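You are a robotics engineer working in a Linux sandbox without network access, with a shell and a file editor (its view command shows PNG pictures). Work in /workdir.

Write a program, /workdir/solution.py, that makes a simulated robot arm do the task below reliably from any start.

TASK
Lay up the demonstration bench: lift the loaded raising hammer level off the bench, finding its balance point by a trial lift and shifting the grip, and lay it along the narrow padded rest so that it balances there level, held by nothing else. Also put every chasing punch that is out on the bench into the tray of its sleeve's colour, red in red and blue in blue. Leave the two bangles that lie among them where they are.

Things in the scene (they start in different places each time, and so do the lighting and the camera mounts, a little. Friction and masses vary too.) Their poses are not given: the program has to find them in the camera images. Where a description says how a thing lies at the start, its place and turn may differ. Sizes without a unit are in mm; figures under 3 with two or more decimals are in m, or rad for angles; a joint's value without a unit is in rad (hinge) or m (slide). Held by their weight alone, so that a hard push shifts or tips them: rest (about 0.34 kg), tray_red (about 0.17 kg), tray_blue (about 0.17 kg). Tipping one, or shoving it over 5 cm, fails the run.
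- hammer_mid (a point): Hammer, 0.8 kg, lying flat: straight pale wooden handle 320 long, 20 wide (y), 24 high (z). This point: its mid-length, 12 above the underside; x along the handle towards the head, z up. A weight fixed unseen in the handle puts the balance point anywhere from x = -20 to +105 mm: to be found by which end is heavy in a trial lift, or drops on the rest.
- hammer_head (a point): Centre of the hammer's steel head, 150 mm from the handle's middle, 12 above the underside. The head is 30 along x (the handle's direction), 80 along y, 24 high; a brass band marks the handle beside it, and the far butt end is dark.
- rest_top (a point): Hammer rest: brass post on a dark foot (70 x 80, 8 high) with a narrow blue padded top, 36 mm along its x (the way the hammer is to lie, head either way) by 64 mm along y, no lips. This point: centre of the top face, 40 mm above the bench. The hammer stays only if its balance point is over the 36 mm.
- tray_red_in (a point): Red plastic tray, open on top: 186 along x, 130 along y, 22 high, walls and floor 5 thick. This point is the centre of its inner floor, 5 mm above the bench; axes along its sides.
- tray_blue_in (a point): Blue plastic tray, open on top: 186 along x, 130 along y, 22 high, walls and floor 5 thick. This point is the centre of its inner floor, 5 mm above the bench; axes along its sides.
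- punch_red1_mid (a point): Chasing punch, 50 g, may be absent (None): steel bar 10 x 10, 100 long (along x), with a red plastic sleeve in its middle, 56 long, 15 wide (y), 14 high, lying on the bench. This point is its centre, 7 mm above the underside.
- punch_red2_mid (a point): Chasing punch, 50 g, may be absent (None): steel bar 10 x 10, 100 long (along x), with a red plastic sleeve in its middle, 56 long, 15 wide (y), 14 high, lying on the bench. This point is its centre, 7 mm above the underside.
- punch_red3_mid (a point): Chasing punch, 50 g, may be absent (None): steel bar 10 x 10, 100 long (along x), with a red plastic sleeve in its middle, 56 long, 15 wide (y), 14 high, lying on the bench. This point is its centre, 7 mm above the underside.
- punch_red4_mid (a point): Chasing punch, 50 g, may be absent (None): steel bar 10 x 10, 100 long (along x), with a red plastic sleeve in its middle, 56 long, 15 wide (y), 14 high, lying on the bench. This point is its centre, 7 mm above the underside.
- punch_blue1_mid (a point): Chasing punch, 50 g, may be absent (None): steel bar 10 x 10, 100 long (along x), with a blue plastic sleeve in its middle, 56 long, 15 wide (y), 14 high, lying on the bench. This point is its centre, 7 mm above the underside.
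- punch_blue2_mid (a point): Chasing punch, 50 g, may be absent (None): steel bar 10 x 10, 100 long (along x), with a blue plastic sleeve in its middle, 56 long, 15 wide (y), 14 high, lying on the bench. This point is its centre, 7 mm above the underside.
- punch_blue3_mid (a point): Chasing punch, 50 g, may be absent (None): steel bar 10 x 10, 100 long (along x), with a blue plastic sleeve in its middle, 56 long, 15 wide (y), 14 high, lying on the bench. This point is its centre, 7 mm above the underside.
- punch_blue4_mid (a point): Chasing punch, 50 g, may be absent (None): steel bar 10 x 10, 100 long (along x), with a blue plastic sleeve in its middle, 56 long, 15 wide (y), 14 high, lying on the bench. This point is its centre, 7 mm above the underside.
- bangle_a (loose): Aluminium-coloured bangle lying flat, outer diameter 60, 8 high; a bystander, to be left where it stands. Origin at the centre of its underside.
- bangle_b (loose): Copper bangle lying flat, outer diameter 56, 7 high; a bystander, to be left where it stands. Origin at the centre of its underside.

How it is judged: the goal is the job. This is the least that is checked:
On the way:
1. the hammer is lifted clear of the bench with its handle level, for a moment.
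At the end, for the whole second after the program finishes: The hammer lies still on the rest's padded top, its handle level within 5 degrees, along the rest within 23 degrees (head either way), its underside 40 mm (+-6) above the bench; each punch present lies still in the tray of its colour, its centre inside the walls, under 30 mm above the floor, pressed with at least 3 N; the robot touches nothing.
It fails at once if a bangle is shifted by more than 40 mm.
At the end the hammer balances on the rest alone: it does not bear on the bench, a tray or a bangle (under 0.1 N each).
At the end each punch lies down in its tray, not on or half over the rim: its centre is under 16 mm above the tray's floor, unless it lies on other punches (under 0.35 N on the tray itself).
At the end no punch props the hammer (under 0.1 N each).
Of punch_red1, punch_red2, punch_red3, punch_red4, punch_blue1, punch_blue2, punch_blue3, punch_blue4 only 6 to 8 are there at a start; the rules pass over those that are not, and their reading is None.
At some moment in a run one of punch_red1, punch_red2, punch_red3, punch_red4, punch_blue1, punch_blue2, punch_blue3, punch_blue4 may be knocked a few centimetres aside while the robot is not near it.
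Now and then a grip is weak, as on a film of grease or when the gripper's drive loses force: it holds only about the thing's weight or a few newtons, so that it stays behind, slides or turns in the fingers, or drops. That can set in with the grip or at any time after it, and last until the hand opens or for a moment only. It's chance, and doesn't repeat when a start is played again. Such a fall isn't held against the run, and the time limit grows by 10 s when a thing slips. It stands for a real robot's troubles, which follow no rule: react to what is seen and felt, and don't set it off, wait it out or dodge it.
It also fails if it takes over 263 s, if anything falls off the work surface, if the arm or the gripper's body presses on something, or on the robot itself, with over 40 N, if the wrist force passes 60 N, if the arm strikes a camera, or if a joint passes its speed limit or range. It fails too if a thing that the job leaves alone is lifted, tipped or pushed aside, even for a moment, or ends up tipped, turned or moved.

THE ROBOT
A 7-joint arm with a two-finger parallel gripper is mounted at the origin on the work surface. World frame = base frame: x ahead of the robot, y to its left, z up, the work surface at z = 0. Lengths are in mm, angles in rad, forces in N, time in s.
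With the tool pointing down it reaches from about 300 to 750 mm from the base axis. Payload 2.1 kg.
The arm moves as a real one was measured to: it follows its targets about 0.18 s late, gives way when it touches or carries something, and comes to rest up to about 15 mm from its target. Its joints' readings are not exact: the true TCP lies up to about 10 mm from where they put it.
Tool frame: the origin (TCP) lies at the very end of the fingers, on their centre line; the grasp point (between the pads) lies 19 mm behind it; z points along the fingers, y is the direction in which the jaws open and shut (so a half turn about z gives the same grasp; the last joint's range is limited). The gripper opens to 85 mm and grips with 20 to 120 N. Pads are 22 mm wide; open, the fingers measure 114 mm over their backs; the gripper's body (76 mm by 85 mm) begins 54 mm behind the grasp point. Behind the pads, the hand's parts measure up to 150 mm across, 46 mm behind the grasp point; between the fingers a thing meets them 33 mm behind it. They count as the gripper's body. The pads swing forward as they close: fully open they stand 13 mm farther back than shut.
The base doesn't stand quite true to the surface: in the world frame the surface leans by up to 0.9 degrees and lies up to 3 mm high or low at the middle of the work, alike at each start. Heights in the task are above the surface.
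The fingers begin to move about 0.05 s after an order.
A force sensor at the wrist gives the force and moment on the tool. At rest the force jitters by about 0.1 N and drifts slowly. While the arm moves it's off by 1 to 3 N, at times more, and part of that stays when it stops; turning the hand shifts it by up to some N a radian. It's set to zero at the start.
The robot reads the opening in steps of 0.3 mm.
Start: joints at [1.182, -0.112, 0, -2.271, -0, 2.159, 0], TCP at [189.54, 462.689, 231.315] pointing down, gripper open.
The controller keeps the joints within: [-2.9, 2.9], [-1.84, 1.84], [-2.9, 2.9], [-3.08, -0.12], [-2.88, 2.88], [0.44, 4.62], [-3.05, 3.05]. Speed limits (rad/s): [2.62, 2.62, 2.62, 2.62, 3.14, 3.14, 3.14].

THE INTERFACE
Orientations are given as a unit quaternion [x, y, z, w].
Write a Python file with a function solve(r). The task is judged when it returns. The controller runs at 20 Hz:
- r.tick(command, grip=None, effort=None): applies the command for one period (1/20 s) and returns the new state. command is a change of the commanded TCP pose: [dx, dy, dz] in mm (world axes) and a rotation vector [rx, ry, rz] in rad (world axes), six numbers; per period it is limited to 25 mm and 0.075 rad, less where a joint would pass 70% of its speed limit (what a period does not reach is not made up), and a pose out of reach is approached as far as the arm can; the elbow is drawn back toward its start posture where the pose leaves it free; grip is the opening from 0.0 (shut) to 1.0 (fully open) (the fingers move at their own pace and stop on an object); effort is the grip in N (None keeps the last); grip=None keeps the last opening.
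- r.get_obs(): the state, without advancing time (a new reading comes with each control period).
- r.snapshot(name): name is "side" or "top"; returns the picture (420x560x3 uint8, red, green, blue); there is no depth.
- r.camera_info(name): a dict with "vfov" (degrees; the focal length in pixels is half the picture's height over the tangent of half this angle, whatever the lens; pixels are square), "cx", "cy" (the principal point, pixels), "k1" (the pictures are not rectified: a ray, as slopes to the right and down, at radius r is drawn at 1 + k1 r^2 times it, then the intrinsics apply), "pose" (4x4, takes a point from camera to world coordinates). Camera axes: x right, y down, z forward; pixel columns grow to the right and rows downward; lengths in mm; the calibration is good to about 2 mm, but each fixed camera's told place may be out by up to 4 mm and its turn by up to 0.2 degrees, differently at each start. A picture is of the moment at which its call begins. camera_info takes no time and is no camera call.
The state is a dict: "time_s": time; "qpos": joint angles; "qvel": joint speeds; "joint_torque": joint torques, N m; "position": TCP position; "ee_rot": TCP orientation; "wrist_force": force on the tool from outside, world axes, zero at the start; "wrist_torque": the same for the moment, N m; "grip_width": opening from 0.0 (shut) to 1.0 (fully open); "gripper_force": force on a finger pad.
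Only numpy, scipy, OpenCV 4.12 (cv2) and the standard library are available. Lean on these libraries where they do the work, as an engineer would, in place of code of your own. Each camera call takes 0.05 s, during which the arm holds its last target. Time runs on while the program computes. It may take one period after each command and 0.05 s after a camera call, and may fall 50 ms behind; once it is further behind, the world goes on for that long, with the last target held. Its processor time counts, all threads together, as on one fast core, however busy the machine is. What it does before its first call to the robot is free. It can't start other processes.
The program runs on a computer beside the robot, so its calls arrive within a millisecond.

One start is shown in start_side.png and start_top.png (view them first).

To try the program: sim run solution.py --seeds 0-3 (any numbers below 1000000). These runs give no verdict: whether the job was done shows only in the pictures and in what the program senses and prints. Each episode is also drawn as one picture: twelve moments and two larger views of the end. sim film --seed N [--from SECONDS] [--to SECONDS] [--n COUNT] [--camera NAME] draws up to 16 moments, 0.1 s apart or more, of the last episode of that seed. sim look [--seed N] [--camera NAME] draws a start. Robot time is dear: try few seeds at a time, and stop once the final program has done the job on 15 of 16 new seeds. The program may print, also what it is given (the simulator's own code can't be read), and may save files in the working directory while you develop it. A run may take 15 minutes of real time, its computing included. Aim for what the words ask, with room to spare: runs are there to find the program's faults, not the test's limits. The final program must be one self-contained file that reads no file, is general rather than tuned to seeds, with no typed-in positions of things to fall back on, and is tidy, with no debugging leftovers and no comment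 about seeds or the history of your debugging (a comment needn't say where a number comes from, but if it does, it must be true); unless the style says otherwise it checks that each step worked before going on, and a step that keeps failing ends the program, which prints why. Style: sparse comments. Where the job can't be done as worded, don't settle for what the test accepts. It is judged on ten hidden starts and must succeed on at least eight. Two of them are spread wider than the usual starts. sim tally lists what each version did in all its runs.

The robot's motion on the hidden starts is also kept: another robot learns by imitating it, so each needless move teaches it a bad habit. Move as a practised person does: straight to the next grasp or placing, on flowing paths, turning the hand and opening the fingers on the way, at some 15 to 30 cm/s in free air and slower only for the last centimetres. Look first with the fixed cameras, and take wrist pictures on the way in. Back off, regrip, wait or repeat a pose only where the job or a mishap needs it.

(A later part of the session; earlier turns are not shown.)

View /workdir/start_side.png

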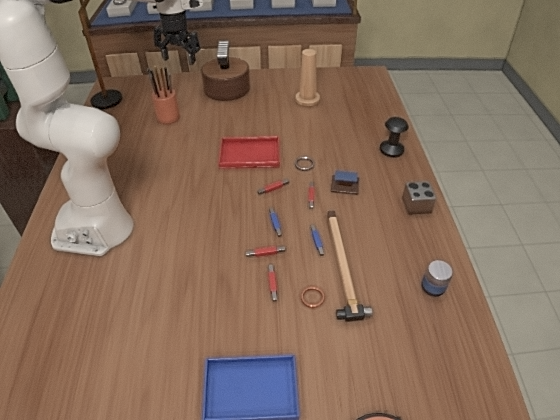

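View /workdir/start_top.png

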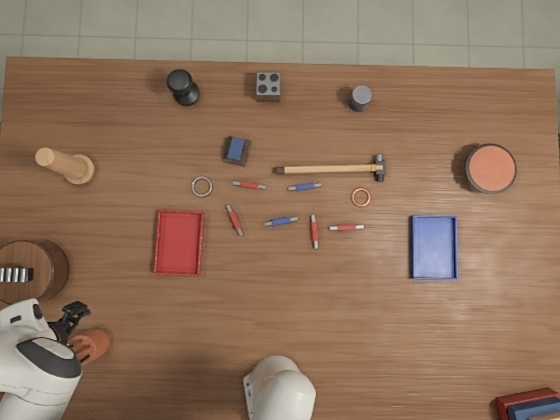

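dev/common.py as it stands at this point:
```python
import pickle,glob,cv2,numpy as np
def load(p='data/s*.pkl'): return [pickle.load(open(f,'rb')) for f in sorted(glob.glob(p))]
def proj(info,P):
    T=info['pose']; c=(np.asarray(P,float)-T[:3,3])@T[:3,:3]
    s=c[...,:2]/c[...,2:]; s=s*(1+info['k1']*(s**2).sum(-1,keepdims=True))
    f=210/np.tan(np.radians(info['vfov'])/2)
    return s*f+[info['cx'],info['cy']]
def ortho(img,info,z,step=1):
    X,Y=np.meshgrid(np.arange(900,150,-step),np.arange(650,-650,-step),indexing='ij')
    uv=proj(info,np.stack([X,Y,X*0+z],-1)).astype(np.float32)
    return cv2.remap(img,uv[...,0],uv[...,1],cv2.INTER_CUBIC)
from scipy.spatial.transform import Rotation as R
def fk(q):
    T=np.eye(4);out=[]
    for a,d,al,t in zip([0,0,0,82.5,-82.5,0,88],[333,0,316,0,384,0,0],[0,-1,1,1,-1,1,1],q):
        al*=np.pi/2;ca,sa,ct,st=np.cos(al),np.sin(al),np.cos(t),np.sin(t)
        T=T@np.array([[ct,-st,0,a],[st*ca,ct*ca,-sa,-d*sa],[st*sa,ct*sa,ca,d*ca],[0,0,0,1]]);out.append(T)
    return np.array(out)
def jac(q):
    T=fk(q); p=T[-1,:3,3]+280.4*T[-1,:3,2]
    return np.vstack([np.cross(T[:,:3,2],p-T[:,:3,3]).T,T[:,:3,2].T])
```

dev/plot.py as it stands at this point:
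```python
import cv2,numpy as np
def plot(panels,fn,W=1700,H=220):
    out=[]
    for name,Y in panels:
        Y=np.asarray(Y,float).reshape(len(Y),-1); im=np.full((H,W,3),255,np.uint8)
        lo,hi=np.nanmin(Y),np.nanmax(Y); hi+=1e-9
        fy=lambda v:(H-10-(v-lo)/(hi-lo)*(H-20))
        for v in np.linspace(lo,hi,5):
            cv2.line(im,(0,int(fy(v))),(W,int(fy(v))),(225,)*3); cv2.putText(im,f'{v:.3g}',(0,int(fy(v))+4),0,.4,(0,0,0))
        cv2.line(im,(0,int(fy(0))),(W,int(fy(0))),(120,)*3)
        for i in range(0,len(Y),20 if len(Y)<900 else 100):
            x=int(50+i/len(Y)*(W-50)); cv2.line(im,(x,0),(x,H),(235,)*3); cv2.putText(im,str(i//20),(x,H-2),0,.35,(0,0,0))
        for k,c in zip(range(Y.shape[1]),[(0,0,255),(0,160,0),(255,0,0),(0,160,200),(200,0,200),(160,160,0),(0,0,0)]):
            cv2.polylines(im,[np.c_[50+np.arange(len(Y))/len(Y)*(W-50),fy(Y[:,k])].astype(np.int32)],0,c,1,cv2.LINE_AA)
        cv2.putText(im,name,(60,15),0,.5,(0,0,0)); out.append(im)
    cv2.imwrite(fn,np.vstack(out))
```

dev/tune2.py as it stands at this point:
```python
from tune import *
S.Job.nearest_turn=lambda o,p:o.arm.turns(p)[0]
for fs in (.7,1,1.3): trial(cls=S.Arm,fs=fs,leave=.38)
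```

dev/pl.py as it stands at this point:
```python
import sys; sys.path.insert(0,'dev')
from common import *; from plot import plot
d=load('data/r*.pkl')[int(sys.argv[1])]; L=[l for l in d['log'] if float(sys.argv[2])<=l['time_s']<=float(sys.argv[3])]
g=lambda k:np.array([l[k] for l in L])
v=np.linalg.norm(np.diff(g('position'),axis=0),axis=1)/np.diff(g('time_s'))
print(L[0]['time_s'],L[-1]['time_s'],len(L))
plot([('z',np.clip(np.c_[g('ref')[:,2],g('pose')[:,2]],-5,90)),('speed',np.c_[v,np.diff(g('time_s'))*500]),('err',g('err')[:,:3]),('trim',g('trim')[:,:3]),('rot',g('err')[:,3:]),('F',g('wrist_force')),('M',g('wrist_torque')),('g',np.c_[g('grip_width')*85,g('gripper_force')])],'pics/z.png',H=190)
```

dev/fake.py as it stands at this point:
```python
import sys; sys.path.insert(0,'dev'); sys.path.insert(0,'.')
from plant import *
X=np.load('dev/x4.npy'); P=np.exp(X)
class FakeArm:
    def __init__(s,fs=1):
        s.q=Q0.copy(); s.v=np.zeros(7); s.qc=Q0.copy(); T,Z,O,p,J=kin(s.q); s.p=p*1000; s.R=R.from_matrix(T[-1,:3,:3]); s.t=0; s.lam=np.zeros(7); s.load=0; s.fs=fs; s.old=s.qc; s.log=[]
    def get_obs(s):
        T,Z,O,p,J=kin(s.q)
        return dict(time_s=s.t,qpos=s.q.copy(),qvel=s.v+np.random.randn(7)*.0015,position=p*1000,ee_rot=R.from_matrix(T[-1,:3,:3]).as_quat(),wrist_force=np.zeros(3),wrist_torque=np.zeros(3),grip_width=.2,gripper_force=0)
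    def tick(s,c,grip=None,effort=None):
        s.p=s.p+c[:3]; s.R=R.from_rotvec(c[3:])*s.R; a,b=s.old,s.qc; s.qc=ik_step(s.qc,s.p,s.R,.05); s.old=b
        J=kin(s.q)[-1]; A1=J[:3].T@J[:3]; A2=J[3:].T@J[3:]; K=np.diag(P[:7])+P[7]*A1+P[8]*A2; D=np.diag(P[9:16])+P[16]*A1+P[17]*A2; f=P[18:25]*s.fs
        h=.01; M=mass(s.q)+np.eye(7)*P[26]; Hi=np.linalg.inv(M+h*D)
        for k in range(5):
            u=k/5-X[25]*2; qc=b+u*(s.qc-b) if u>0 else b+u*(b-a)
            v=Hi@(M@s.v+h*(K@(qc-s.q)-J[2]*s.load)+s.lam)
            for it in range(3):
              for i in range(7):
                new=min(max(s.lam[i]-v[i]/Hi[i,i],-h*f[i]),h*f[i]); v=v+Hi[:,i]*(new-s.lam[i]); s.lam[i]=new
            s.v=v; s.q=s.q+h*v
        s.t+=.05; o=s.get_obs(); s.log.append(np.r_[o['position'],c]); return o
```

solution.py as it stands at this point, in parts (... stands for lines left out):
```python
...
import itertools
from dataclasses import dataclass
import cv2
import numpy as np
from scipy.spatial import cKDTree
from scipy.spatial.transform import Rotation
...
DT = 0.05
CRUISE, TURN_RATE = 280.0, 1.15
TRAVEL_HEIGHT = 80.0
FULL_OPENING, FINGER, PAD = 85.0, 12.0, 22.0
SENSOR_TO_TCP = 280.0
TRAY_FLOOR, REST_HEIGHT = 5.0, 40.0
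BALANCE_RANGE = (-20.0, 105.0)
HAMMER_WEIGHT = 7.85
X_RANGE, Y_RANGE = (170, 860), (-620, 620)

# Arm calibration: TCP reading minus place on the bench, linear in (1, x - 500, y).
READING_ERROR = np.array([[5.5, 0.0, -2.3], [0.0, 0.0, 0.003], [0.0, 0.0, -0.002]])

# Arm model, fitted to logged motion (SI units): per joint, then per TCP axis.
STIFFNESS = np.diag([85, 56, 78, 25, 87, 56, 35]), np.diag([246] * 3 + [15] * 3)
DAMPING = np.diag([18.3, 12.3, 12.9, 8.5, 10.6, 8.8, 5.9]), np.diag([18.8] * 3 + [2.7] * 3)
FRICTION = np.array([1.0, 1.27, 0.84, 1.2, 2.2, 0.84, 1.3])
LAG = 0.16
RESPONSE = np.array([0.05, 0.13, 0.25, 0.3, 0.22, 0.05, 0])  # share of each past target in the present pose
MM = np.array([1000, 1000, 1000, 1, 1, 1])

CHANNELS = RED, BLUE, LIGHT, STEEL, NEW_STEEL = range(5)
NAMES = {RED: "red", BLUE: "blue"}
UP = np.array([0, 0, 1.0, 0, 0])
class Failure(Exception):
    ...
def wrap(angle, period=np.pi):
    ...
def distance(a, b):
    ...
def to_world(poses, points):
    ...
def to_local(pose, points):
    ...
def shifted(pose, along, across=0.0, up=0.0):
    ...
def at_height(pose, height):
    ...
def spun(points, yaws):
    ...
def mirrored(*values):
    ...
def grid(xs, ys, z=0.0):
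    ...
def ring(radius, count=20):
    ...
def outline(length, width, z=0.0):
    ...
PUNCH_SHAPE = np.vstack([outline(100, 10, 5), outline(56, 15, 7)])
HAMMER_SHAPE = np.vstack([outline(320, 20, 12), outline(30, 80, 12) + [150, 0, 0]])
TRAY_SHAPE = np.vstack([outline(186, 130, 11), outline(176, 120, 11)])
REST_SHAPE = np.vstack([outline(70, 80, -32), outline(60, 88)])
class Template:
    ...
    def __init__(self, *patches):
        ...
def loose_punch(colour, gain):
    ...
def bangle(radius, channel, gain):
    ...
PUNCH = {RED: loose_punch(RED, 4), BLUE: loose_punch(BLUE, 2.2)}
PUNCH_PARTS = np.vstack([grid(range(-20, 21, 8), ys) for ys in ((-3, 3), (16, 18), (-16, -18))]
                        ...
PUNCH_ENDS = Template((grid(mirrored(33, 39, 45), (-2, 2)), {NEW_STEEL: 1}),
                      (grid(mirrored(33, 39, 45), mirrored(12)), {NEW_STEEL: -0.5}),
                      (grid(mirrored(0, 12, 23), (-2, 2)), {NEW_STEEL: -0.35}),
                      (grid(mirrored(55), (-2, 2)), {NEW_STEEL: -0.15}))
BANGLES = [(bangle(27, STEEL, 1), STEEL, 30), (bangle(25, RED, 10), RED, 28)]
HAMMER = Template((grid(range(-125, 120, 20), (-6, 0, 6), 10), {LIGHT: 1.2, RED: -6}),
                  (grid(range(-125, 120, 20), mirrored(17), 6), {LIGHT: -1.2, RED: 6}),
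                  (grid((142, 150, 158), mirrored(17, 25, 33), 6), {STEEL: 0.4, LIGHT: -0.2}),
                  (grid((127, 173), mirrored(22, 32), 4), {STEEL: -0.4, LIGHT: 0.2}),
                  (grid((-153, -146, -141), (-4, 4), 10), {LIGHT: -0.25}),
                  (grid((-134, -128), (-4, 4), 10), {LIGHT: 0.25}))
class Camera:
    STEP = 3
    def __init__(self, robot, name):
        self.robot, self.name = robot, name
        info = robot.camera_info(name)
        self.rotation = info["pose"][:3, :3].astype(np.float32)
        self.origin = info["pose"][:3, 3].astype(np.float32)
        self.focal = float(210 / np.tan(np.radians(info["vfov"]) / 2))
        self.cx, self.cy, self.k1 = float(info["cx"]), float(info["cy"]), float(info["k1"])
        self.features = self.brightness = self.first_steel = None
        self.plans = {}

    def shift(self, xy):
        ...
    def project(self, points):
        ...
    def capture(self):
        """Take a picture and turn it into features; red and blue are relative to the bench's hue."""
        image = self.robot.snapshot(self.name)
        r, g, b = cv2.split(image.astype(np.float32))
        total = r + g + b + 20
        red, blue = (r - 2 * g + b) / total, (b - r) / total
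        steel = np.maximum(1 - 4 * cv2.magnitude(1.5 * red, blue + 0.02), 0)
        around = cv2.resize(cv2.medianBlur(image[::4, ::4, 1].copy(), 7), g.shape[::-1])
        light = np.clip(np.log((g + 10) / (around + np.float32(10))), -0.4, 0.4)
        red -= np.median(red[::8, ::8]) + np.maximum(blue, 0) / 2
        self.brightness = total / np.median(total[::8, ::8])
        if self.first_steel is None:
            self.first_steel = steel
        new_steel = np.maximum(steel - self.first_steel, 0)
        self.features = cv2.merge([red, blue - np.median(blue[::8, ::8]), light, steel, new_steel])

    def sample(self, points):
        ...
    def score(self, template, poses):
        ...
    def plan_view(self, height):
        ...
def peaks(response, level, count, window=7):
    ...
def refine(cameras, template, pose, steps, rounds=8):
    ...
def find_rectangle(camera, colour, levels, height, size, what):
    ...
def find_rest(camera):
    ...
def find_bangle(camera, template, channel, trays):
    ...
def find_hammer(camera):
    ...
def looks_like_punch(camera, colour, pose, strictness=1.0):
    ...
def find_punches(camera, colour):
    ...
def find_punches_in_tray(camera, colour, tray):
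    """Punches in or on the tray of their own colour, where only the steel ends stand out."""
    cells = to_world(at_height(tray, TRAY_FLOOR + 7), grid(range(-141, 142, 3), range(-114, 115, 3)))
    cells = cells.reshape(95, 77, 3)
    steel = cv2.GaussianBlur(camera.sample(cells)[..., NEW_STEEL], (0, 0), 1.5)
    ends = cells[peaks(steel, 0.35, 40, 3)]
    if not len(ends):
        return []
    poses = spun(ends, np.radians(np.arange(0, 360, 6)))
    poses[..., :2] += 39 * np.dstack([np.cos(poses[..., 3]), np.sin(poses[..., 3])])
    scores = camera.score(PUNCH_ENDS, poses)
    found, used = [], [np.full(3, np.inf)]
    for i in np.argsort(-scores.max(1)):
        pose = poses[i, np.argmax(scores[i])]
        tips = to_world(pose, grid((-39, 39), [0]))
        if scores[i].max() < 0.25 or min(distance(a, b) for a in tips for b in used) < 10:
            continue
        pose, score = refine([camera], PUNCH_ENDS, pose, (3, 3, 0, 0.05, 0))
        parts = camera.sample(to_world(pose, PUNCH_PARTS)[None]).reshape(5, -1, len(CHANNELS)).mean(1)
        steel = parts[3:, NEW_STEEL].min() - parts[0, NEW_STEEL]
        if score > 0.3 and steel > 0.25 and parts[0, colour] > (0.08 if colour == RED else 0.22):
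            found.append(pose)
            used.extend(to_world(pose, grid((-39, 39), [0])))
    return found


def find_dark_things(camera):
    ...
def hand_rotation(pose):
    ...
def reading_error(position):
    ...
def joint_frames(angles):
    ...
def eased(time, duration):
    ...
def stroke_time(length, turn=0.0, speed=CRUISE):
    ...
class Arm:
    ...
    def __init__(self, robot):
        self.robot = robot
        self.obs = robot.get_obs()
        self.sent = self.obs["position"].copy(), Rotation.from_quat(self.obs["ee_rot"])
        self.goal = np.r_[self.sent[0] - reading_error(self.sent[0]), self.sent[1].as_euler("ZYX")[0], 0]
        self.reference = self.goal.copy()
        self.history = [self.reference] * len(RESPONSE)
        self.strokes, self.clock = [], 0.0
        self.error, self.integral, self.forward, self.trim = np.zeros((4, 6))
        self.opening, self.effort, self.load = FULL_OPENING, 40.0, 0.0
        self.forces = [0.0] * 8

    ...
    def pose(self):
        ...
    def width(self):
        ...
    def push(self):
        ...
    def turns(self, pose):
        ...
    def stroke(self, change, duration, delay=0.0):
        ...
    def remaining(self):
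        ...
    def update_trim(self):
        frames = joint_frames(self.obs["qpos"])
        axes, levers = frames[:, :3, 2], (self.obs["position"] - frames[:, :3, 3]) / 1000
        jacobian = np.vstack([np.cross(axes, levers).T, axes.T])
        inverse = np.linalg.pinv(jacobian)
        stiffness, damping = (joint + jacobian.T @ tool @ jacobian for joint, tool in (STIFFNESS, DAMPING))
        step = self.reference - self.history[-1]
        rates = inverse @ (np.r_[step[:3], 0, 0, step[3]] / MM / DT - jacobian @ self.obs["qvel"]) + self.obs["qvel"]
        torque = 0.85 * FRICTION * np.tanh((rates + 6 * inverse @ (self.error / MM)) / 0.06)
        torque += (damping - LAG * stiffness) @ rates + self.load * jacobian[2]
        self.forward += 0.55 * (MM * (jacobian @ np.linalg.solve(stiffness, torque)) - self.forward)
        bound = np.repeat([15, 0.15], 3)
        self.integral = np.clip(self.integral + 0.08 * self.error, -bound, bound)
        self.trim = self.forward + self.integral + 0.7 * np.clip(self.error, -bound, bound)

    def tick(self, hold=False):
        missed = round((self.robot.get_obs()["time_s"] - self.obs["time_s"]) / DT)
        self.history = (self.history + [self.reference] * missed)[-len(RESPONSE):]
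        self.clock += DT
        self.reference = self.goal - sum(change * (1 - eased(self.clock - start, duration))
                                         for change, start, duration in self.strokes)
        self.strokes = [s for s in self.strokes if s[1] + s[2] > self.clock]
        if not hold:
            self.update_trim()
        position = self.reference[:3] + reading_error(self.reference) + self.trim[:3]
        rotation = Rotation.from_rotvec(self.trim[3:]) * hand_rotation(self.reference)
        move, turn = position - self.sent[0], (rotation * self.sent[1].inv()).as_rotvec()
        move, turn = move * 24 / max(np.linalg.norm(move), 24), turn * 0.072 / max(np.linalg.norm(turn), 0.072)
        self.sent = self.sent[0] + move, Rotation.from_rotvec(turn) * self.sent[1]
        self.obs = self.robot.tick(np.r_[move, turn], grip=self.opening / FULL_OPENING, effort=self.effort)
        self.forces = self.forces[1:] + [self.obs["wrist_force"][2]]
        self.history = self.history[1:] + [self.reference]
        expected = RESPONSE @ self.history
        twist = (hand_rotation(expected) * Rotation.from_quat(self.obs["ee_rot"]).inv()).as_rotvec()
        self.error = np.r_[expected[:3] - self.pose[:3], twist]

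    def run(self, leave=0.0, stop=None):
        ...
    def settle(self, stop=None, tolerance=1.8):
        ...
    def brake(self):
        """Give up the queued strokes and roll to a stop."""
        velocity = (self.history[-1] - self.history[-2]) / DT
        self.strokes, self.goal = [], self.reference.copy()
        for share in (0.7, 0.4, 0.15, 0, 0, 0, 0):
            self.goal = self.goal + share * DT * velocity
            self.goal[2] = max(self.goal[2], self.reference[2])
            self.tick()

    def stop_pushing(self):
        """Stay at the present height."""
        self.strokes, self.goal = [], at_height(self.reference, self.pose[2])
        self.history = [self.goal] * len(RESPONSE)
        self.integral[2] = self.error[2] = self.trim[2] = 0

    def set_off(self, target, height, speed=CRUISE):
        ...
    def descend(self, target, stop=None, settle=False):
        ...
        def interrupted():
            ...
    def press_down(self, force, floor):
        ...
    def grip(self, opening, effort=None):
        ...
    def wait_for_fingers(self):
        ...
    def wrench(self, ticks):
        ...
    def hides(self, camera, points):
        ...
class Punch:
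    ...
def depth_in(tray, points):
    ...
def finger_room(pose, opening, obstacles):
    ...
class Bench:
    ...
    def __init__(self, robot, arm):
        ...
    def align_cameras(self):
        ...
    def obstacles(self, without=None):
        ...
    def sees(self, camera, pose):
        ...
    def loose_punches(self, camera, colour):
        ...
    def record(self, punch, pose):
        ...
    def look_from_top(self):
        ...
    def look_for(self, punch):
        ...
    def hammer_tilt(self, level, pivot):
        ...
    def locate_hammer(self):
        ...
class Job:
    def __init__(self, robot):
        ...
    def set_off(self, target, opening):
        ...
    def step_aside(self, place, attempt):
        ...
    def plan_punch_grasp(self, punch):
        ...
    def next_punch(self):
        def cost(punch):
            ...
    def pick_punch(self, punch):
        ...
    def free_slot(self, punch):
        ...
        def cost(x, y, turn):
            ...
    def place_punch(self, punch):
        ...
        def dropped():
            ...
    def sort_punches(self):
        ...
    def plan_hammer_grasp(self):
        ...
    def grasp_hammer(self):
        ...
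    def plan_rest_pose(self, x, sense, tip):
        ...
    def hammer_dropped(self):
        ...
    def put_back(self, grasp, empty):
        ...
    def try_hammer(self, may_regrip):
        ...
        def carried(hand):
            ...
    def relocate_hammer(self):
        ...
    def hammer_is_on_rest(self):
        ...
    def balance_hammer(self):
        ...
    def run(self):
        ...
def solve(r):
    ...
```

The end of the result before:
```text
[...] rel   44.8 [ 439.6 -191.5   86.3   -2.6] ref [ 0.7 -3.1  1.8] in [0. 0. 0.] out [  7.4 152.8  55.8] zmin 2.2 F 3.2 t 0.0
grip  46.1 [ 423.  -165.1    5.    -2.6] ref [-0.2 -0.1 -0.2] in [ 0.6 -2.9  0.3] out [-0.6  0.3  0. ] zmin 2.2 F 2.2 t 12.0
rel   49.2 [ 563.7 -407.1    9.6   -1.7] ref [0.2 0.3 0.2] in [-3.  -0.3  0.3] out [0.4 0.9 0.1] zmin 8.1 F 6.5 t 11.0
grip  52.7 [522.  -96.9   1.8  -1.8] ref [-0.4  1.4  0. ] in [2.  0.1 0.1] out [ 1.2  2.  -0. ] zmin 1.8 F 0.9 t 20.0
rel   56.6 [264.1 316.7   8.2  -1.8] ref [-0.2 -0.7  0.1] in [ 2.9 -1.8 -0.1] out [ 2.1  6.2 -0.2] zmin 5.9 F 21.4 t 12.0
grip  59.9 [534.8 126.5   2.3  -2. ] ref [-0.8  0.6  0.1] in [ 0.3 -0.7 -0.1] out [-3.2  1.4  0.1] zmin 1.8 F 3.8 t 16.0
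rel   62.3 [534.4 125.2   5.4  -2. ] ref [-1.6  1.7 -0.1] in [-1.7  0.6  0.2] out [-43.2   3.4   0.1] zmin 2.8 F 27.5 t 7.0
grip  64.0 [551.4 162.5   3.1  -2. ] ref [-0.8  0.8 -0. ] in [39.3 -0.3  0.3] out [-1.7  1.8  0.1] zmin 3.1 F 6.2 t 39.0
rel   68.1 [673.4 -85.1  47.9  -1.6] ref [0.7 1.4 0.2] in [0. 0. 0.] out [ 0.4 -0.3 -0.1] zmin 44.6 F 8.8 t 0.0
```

```bash
cd /workdir; cat > dev/trays.py <<'E'
import sys; sys.path.insert(0,'dev'); sys.path.insert(0,'.')
from common import *; import solution as S
rows=[]
for d in load('data/r*.pkl')[-int(sys.argv[1]):]:
  info=dict(d['top_info']); info['pose']=info['pose'].copy(); info['pose'][:3,3]=d['origins'][0]
  for c,tray in d['trays'].items():
    row=[];last=None
    for s in d['shots']:
        if s['name']!='top' or np.hypot(*(s['obs']['position'][:2]-tray[:2]))<230 or s['obs']['grip_width']>.9: continue
        n=sum(p[0]==c and p[2] in('placed','stowed') for p in s['punches'])
        if n==last and s is not d['shots'][-2]: continue
        last=n
        pts=S.to_world(S.at_height(tray,14),S.grid(np.arange(110,-110,-.8),np.arange(85,-85,-.8))).reshape(275,-1,3); uv=proj(info,pts).astype(np.float32)
        im=cv2.remap(s['im'],uv,None,cv2.INTER_CUBIC)[...,::-1].copy()
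        for p in s['punches']:
            if p[0]==c and p[2]!='held':
                l=S.to_local(tray,S.to_world(p[1],S.grid((-50,50),[0]))); q=((np.array([110,85])-l)/.8)[:,::-1].astype(int); cv2.line(im,q[0],q[1],(0,255,0) if p[2]=='stowed' else (0,255,255),1)
        cv2.putText(im,f"{s['obs']['time_s']:.1f}",(2,12),0,.45,(255,255,255)); row.append(im)
    row=(row+[row[0]*0]*8)[:8]; rows.append(np.hstack(row))
cv2.imwrite('pics/z.png',np.vstack(rows))
E
python3 dev/trays.py 2; cp pics/z.png pics/x.png; python3 dev/pl.py -1 30 71
```

View /workdir/pics/x.png

View /workdir/pics/z.png

```text
30.025 69.675 779
```

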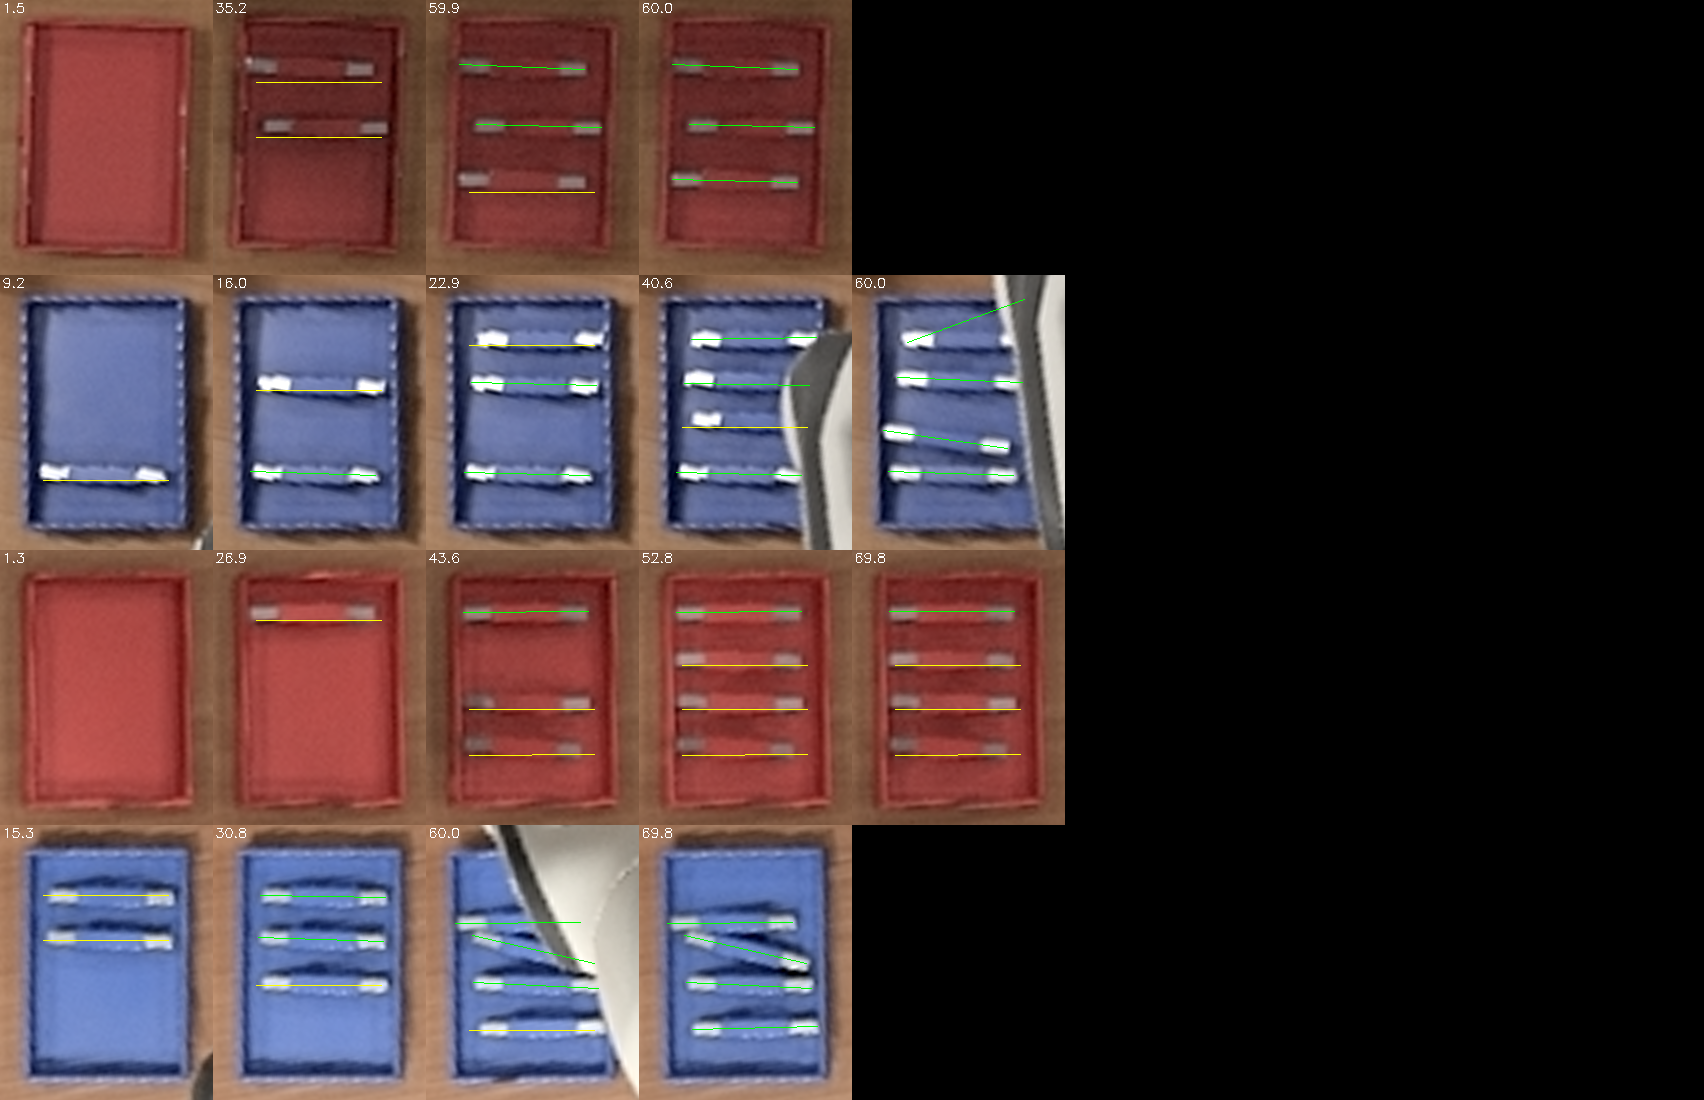

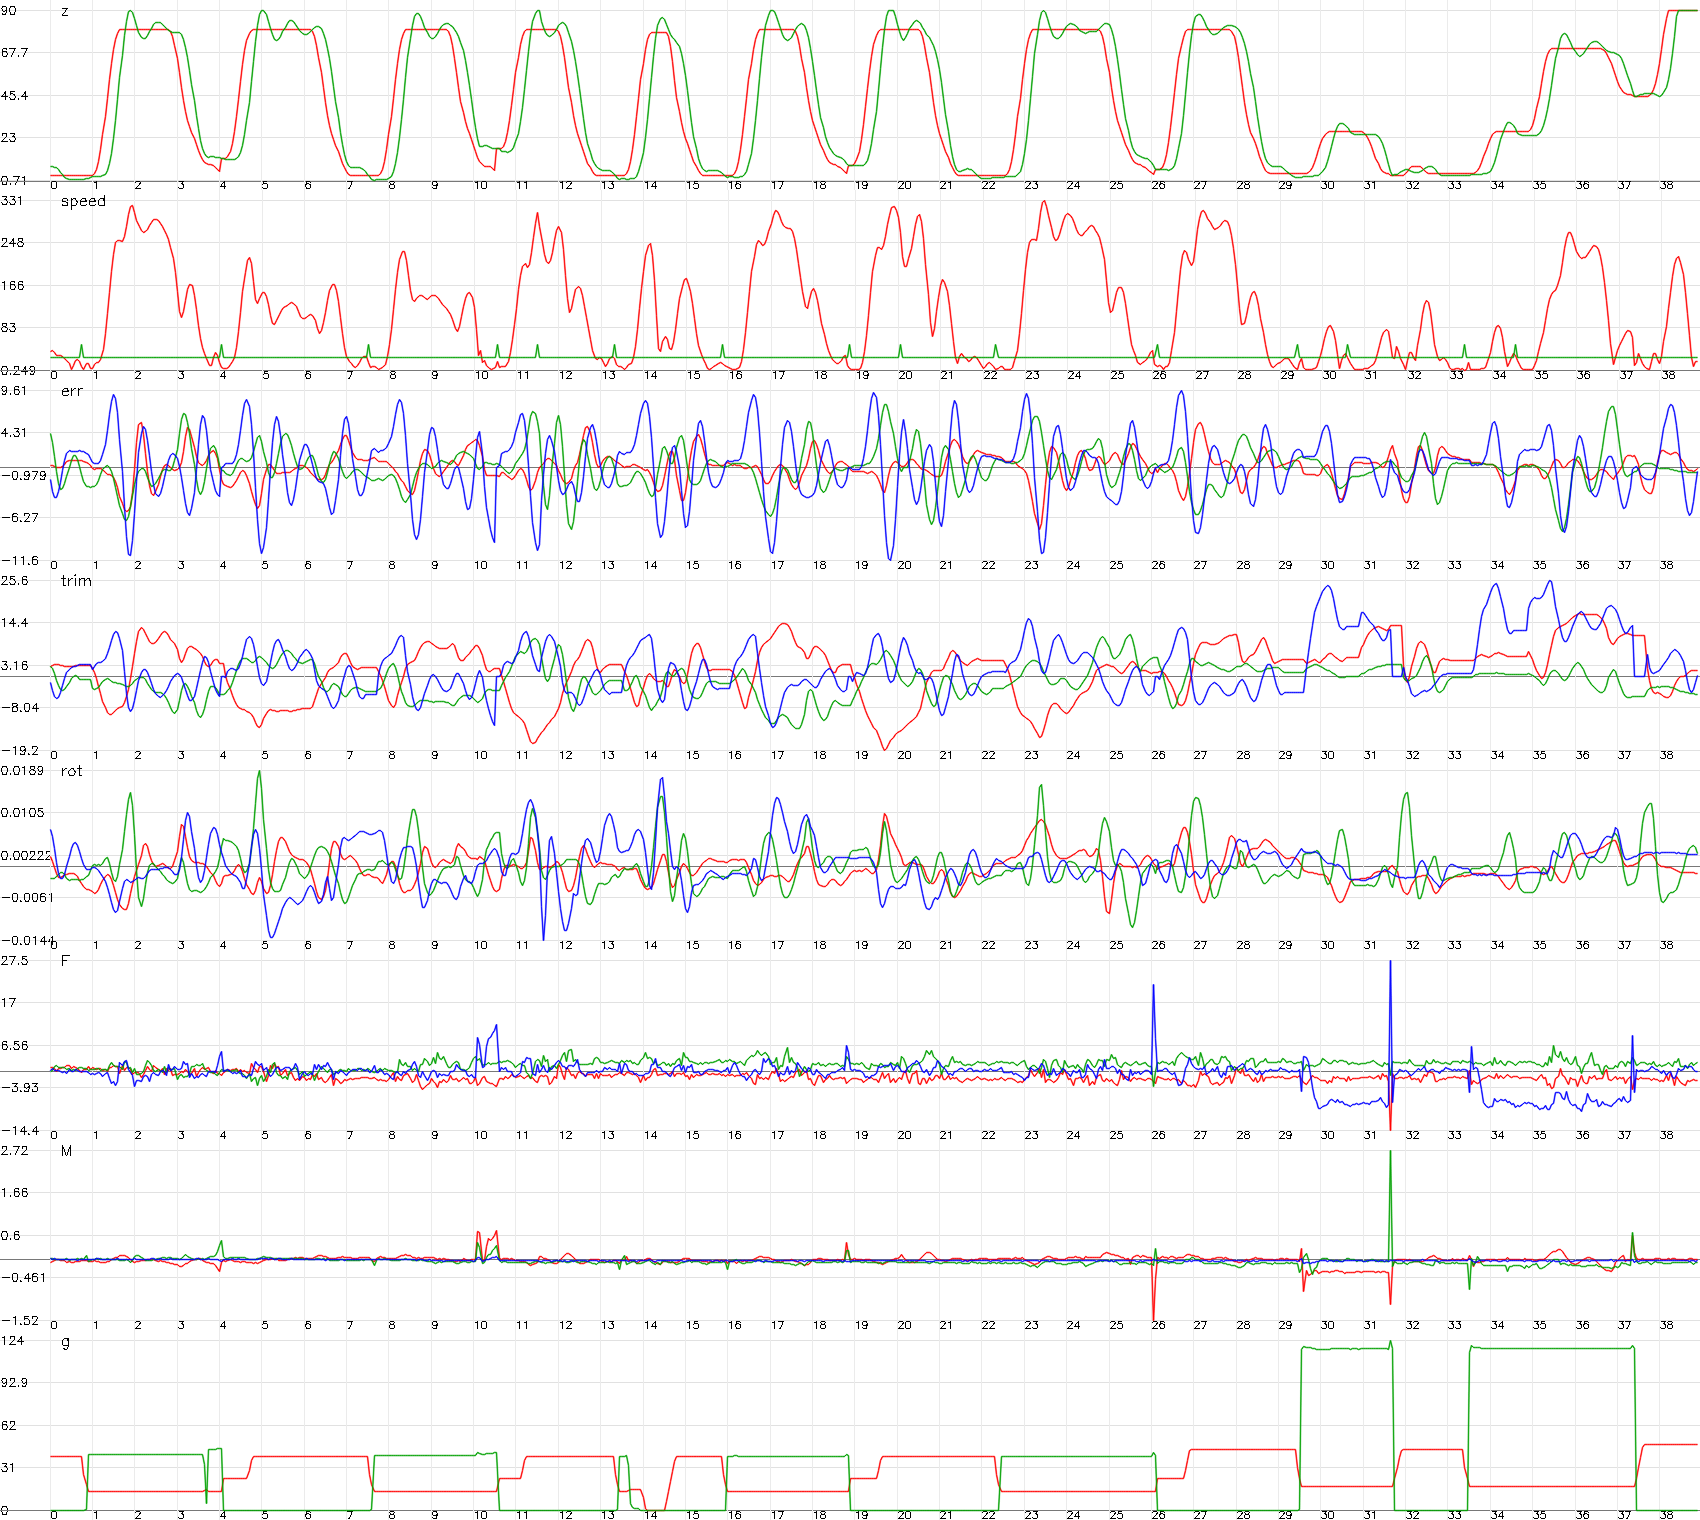

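```bash
cd /workdir; python3 - <<'E'
s=open('dev/fake.py').read()
s=s.replace('x4.npy','x5.npy').replace("np.eye(7)*P[26]","np.diag([P[26]]*4+[P[27]]*3)")
open('dev/fake.py','w').write(s)
E
cat > dev/tune3.py <<'E'
from fake import *; from plot import plot
import solution as S
np.set_printoptions(precision=2,suppress=True,linewidth=200)
KS=np.diag(P[:7]),np.diag([P[7]]*3+[P[8]]*3); DS=np.diag(P[9:16]),np.diag([P[16]]*3+[P[17]]*3)
class A3(S.Arm):
    def update_trim(self):
        G=self.g; frames=S.joint_frames(self.obs["qpos"]); MM=S.MM
        axes, levers = frames[:, :3, 2], (self.obs["position"] - frames[:, :3, 3]) / 1000
        J = np.vstack([np.cross(axes, levers).T, axes.T]); inv = np.linalg.pinv(J)
        K, D = (j + J.T @ t @ J for j, t in (KS, DS))
        f=lambda s:np.r_[s[:3],0,0,s[3]]/MM/.05
        v=f(self.reference-self.history[-1]); v0=f(self.history[-1]-self.history[-2]); a=(v-v0)/.05
        rates = inv @ (v+G['lead']*a - J @ self.obs["qvel"]) + self.obs["qvel"]
        tq = G['ff'] * P[18:25] * np.tanh((rates + G['ke'] * inv @ (self.error / MM)) / G['eps']) + (D - G['LAG'] * K) @ rates
        self.forward += G['sm'] * (MM * (J @ np.linalg.solve(K, tq)+G['acc']*a) - self.forward)
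        self.integral = self.integral + G['ki'] * self.error
        e0=getattr(self,'e0',self.error); self.e0=self.error
        self.trim = self.forward + self.integral + G['kp'] * self.error+G['kd']*(self.error-e0)
        self.E.append(self.error[:3])
def trial(g,pl=False,fs=1,n=12,cls=A3):
    g=dict(dict(lead=0,ff=.85,ke=6,eps=.06,LAG=.16,sm=.55,acc=0,ki=.08,kp=.7,kd=0,mu=3.3,sd=1.3),**g)
    if cls is A3: k=np.arange(8)[::-1]; w=np.exp(-(k-g['mu'])**2/2/g['sd']**2); S.RESPONSE=w/w.sum()
    rng=np.random.default_rng(0); r=FakeArm(fs); a=cls(r); a.g=g; a.E=[]; E=[];T=[];E2=[];Z=[];O=[]
    for k in range(n):
        tg=np.r_[rng.uniform(410,660),rng.uniform(-280,280),3,rng.uniform(-1.5,1.5),0] if k%2==0 else np.r_[rng.uniform(300,560),rng.choice([-1,1])*rng.uniform(280,440),8,1.5,0]
        tg=a.turns(tg)[0]; m0=len(r.log)
        a.set_off(tg,80); a.run(leave=.38); m=len(r.log); a.descend(tg); t0=r.t; a.settle(); T.append(r.t-t0)
        for _ in range(5): a.tick(hold=True)
        p=np.array(r.log[m:])[:,:3]; p=p-[S.reading_error(x) for x in p]; e=np.linalg.norm(p[:,:2]-tg[:2],axis=1); E.append(e[p[:,2]<26].max()); E2.append(np.linalg.norm(p[-1]-tg[:3])); Z.append(p[:,2].min()-tg[2])
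        if k: O.append(np.array(r.log[m0:])[:,2].max()-80+2.3)
    L=np.array(r.log); c=L[:,3:6]; ro=np.diff(c,2,axis=0).std(); jerk=np.diff(L[:,:3],3,axis=0).std()
    out=dict(low=np.mean(E),lowx=np.max(E),end=np.mean(E2),zmin=np.min(Z),settle=np.mean(T),rough=ro,jerk=jerk,over=np.mean(O))
    cost=out['low']+.4*out['lowx']+1.5*out['end']-.7*min(out['zmin'],0)+5*out['settle']+5*ro+10*jerk+.3*out['over']
    if pl: plot([('z',np.clip(L[:400,2],0,95)),('v',np.linalg.norm(np.diff(L[:400,:3],axis=0),axis=1)*20),('c',c[:400])],'pics/z.png')
    return cost,{k:round(float(v),2) for k,v in out.items()}
if __name__=='__main__':
    from multiprocessing import Pool
    print(trial({}))
    names='lead ff ke eps LAG sm acc ki kp kd mu sd'.split()
    m=np.array([0,.85,3,.06,.17,.6,.004,.06,.3,.8,3.8,1.2]); sd=np.array([.04,.15,2,.02,.025,.15,.004,.03,.2,.7,.4,.25]); rng=np.random.default_rng(1)
    lo=np.array([-1,0,0,.02,0,.2,-1,.02,0,0,2,.6])
    with Pool(4) as p:
      for it in range(10):
        X_=np.maximum(m+sd*rng.normal(size=(32,len(m))),lo); X_[:,5]=np.minimum(X_[:,5],1); res=p.map(trial,[dict(zip(names,x)) for x in X_])
        o=np.argsort([r[0] for r in res])[:8]; m=X_[o].mean(0); sd=.6*sd+.45*X_[o].std(0); print(res[o[0]],flush=True)
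    g=dict(zip(names,m.round(3).tolist())); print(g,trial(g,True),trial(g,fs=.7),trial(g,fs=1.3))
E
time OMP_NUM_THREADS=1 python3 dev/tune3.py
```

View /workdir/pics/z.png

```text
(np.float64(20.308531949189366), {'low': 3.13, 'lowx': 5.05, 'end': 2.12, 'zmin': -2.28, 'settle': 0.23, 'rough': 0.72, 'jerk': 0.3, 'over': 8.81})
(np.float64(13.662319191629825), {'low': 3.02, 'lowx': 3.72, 'end': 1.59, 'zmin': -0.08, 'settle': 0.35, 'rough': 0.45, 'jerk': 0.18, 'over': 2.85})
(np.float64(11.600844632251267), {'low': 2.27, 'lowx': 3.15, 'end': 1.28, 'zmin': 0.51, 'settle': 0.3, 'rough': 0.42, 'jerk': 0.18, 'over': 2.31})
(np.float64(12.745155495921237), {'low': 2.59, 'lowx': 3.42, 'end': 1.24, 'zmin': -0.2, 'settle': 0.29, 'rough': 0.46, 'jerk': 0.21, 'over': 3.18})
(np.float64(12.132133488090838), {'low': 2.51, 'lowx': 2.86, 'end': 1.11, 'zmin': 0.01, 'settle': 0.29, 'rough': 0.5, 'jerk': 0.2, 'over': 3.02})
(np.float64(12.029259161861697), {'low': 2.4, 'lowx': 3.23, 'end': 1.52, 'zmin': 0.13, 'settle': 0.4, 'rough': 0.31, 'jerk': 0.17, 'over': 2.64})
(np.float64(11.864702067412853), {'low': 2.38, 'lowx': 3.59, 'end': 1.41, 'zmin': -0.6, 'settle': 0.25, 'rough': 0.33, 'jerk': 0.21, 'over': 1.8})
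(np.float64(10.270955052298847), {'low': 1.96, 'lowx': 2.96, 'end': 0.89, 'zmin': 0.01, 'settle': 0.15, 'rough': 0.46, 'jerk': 0.23, 'over': 1.54})
(np.float64(9.988780684577858), {'low': 1.86, 'lowx': 3.67, 'end': 1.29, 'zmin': 0.52, 'settle': 0.2, 'rough': 0.26, 'jerk': 0.19, 'over': 1.78})
(np.float64(9.447194187380171), {'low': 1.82, 'lowx': 2.69, 'end': 1.06, 'zmin': 0.1, 'settle': 0.18, 'rough': 0.35, 'jerk': 0.18, 'over': 1.66})
(np.float64(9.616356503192618), {'low': 2.02, 'lowx': 2.71, 'end': 1.06, 'zmin': 0.14, 'settle': 0.19, 'rough': 0.32, 'jerk': 0.18, 'over': 1.81})
{'lead': -0.014, 'ff': 0.762, 'ke': 4.336, 'eps': 0.02, 'LAG': 0.177, 'sm': 0.257, 'acc': 0.008, 'ki': 0.024, 'kp': 0.241, 'kd': 0.527, 'mu': 4.126, 'sd': 1.442} (np.float64(9.126565874435705), {'low': 1.82, 'lowx': 2.88, 'end': 0.98, 'zmin': 0.24, 'settle': 0.16, 'rough': 0.31, 'jerk': 0.19, 'over': 1.61}) (np.float64(7.433499057062021), {'low': 1.24, 'lowx': 1.9, 'end': 0.65, 'zmin': 0.01, 'settle': 0.15, 'rough': 0.31, 'jerk': 0.17, 'over': 1.41}) (np.float64(12.248055660292367), {'low': 2.24, 'lowx': 3.56, 'end': 1.63, 'zmin': 0.22, 'settle': 0.45, 'rough': 0.29, 'jerk': 0.19, 'over': 1.8})

real	6m7.412s
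user	22m33.845s
sys	0m0.252s
```

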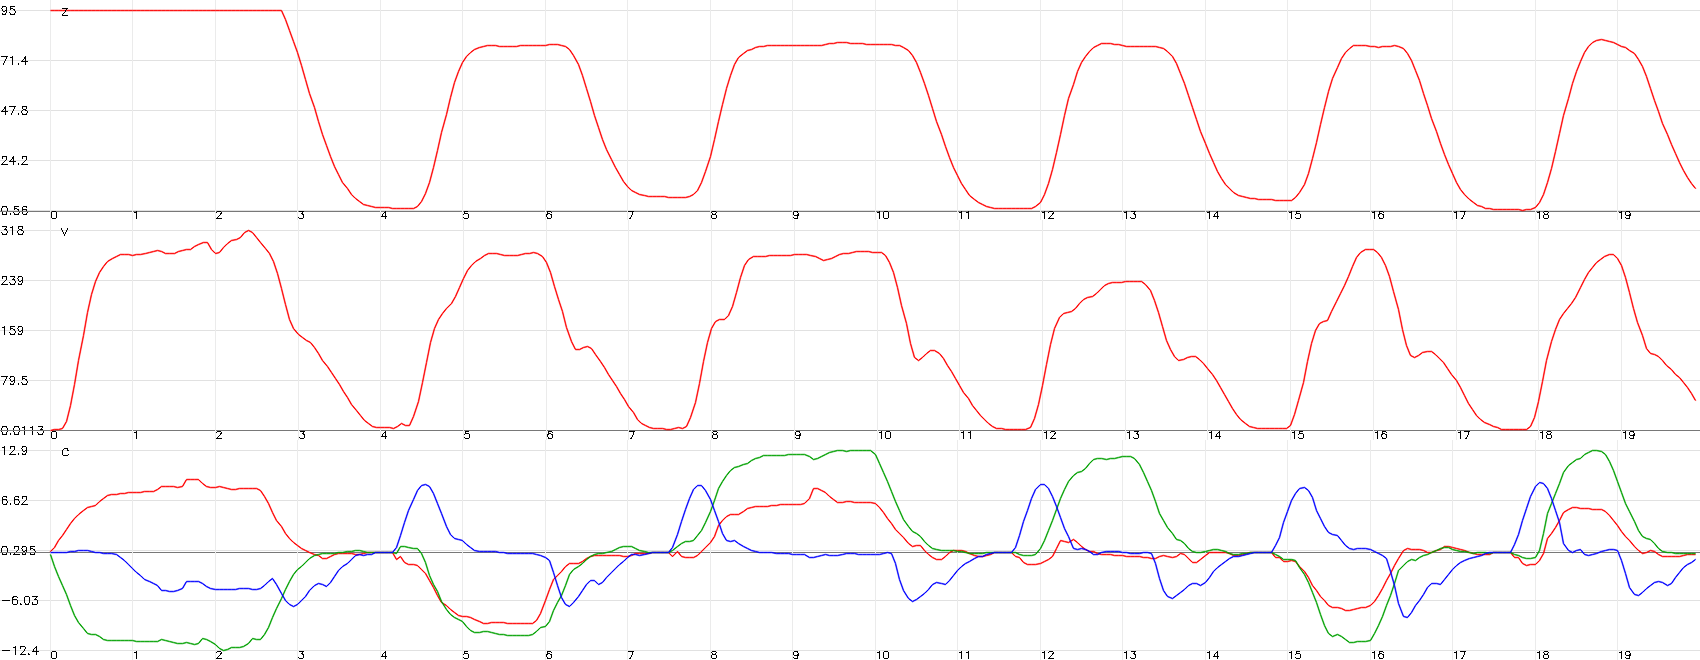

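```bash
cd /workdir; python3 - <<'E'
s=open('solution.py').read()
def rep(a,b):
    global s
    assert a in s,a
    s=s.replace(a,b)
a=s.index("STIFFNESS = "); b=s.index("MM = ")
s=s[:a]+'''STIFFNESS = np.diag([109, 49, 118, 21, 81, 51, 26]), np.diag([264] * 3 + [18.4] * 3)
DAMPING = np.diag([17.2, 10.2, 16.2, 6.7, 9.0, 7.1, 4.0]), np.diag([20.3] * 3 + [3.0] * 3)
FRICTION = np.array([1.15, 1.0, 1.1, 1.2, 2.2, 0.86, 1.1])
LAG, INERTIA = 0.177, 0.008
RESPONSE = np.array([0.04, 0.12, 0.23, 0.28, 0.21, 0.09, 0.03, 0])  # share of each past target in the present pose
'''+s[b:]
a=s.index("        step = self.reference - self.history[-1]"); b=s.index("    def tick(")
s=s[:a]+'''        step = self.reference - self.history[-1]
        velocity = np.r_[step[:3], 0, 0, step[3]] / MM / DT
        acceleration, self.velocity = (velocity - self.velocity) / DT, velocity
        rates = self.obs["qvel"] + inverse @ (velocity - jacobian @ self.obs["qvel"])
        torque = 0.8 * FRICTION * np.tanh((rates + 4.3 * inverse @ (self.error / MM)) / 0.02)
        torque += (damping - LAG * stiffness) @ rates + self.load * jacobian[2]
        forward = MM * (jacobian @ np.linalg.solve(stiffness, torque) + INERTIA * acceleration)
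        self.forward += 0.26 * (forward - self.forward)
        bound = np.repeat([15, 0.15], 3)
        self.integral = np.clip(self.integral + 0.035 * self.error, -bound, bound)
        feedback = 0.25 * self.error + 0.5 * (self.error - self.last_error)
        self.trim = self.forward + self.integral + np.clip(feedback, -bound, bound)

'''+s[b:]
rep("self.error, self.integral, self.forward, self.trim = np.zeros((4, 6))","self.velocity, self.error, self.last_error, self.integral, self.forward, self.trim = np.zeros((6, 6))")
rep("        self.error = np.r_[expected[:3] - self.pose[:3], twist]","        self.last_error, self.error = self.error, np.r_[expected[:3] - self.pose[:3], twist]")
rep("self.integral[2] = self.error[2] = self.trim[2] = 0","self.reference, self.velocity = self.goal, np.zeros(6)\n        self.integral[2] = self.error[2] = self.last_error[2] = 0\n        self.forward[2] = self.trim[2] = 1.8 * self.load")
rep("        velocity = (self.history[-1] - self.history[-2]) / DT\n","        step = self.history[-1] - self.history[-2]\n")
rep("share * DT * velocity","share * step")
rep("        steel = np.maximum(1 - 4 * cv2.magnitude(1.5 * red, blue + 0.02), 0)\n","        chroma = cv2.magnitude(1.5 * red, blue + 0.02)\n")
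rep('''        if self.first_steel is None:
            self.first_steel = steel
        new_steel = np.maximum(steel - self.first_steel, 0)
''','''        if self.first_chroma is None:
            self.first_chroma = chroma
        steel = np.maximum(1 - 4 * chroma, 0)
        new_steel = np.maximum(self.first_chroma - chroma, 0) / np.maximum(self.first_chroma, 0.2)
''')
rep("self.first_steel = None","self.first_chroma = None")
rep("peaks(steel, 0.35, 40, 3)","peaks(steel, 0.28, 40, 3)")
open('solution.py','w').write(s)
E
cat > dev/t5.py <<'E'
import sys; sys.path.insert(0,'dev'); sys.path.insert(0,'.')
from common import *; from solution import *
np.set_printoptions(precision=2,suppress=True,linewidth=200)
class Replay:
    def __init__(s,d): s.d=d; s.im=None
    def camera_info(s,n):
        i=dict(s.d[n+'_info']); i['pose']=i['pose'].copy(); i['pose'][:3,3]=s.d['origins'][n=='side']; return i
    def snapshot(s,n): return s.im
    def get_obs(s): return s.d['shots'][0]['obs']
if __name__=='__main__':
  for d in load('data/r*.pkl')[-int(sys.argv[1]):]:
    r=Replay(d); top=Camera(r,'top'); arm=Arm(r); miss=extra=n=0; sc=[]
    for s in d['shots']:
        if s['name']!='top': continue
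        r.im=s['im']; top.capture(); arm.obs=s['obs']
        sees=lambda p:not arm.hides(top,to_world(p,grid((-45,0,45),[0]))).any()
        for c,t in d['trays'].items():
            ex=[p[1] for p in s['punches'] if p[0]==c and p[2] in('placed','stowed')]
            f=[p for p in find_punches_in_tray(top,c,t) if sees(p) and depth_in(t,p)>-4]
            sc+=[top.score(PUNCH_ENDS,p[None])[0] for p in f]
            m=[p for p in ex if sees(p) and min([distance(p,q) for q in f],default=99)>15]; e=[q for q in f if min([distance(p,q) for p in ex],default=99)>15]
            n+=len(f)
            if m or e: print(round(s['obs']['time_s'],1),c,'miss',len(m),'extra',len(e))
    print('found',n,np.percentile(sc,[0,10,50]))
E
OMP_NUM_THREADS=1 python3 dev/t5.py 3
cat > dev/tune2.py <<'E'
from tune3 import *
S.Arm.E=[]
print(trial({},cls=S.Arm))
E
OMP_NUM_THREADS=1 python3 dev/tune2.py
```

```text
52.7 0 miss 2 extra 2
58.1 0 miss 2 extra 2
63.4 0 miss 2 extra 2
63.5 0 miss 2 extra 2
found 48 [0.65 0.66 0.68]
35.2 0 miss 1 extra 1
42.5 1 miss 1 extra 1
52.9 1 miss 1 extra 1
found 66 [0.56 0.61 0.71]
40.7 1 miss 1 extra 1
found 83 [0.55 0.57 0.61]
(np.float64(9.246089945102616), {'low': 1.92, 'lowx': 2.86, 'end': 0.94, 'zmin': 0.18, 'settle': 0.17, 'rough': 0.31, 'jerk': 0.19, 'over': 1.76})
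```

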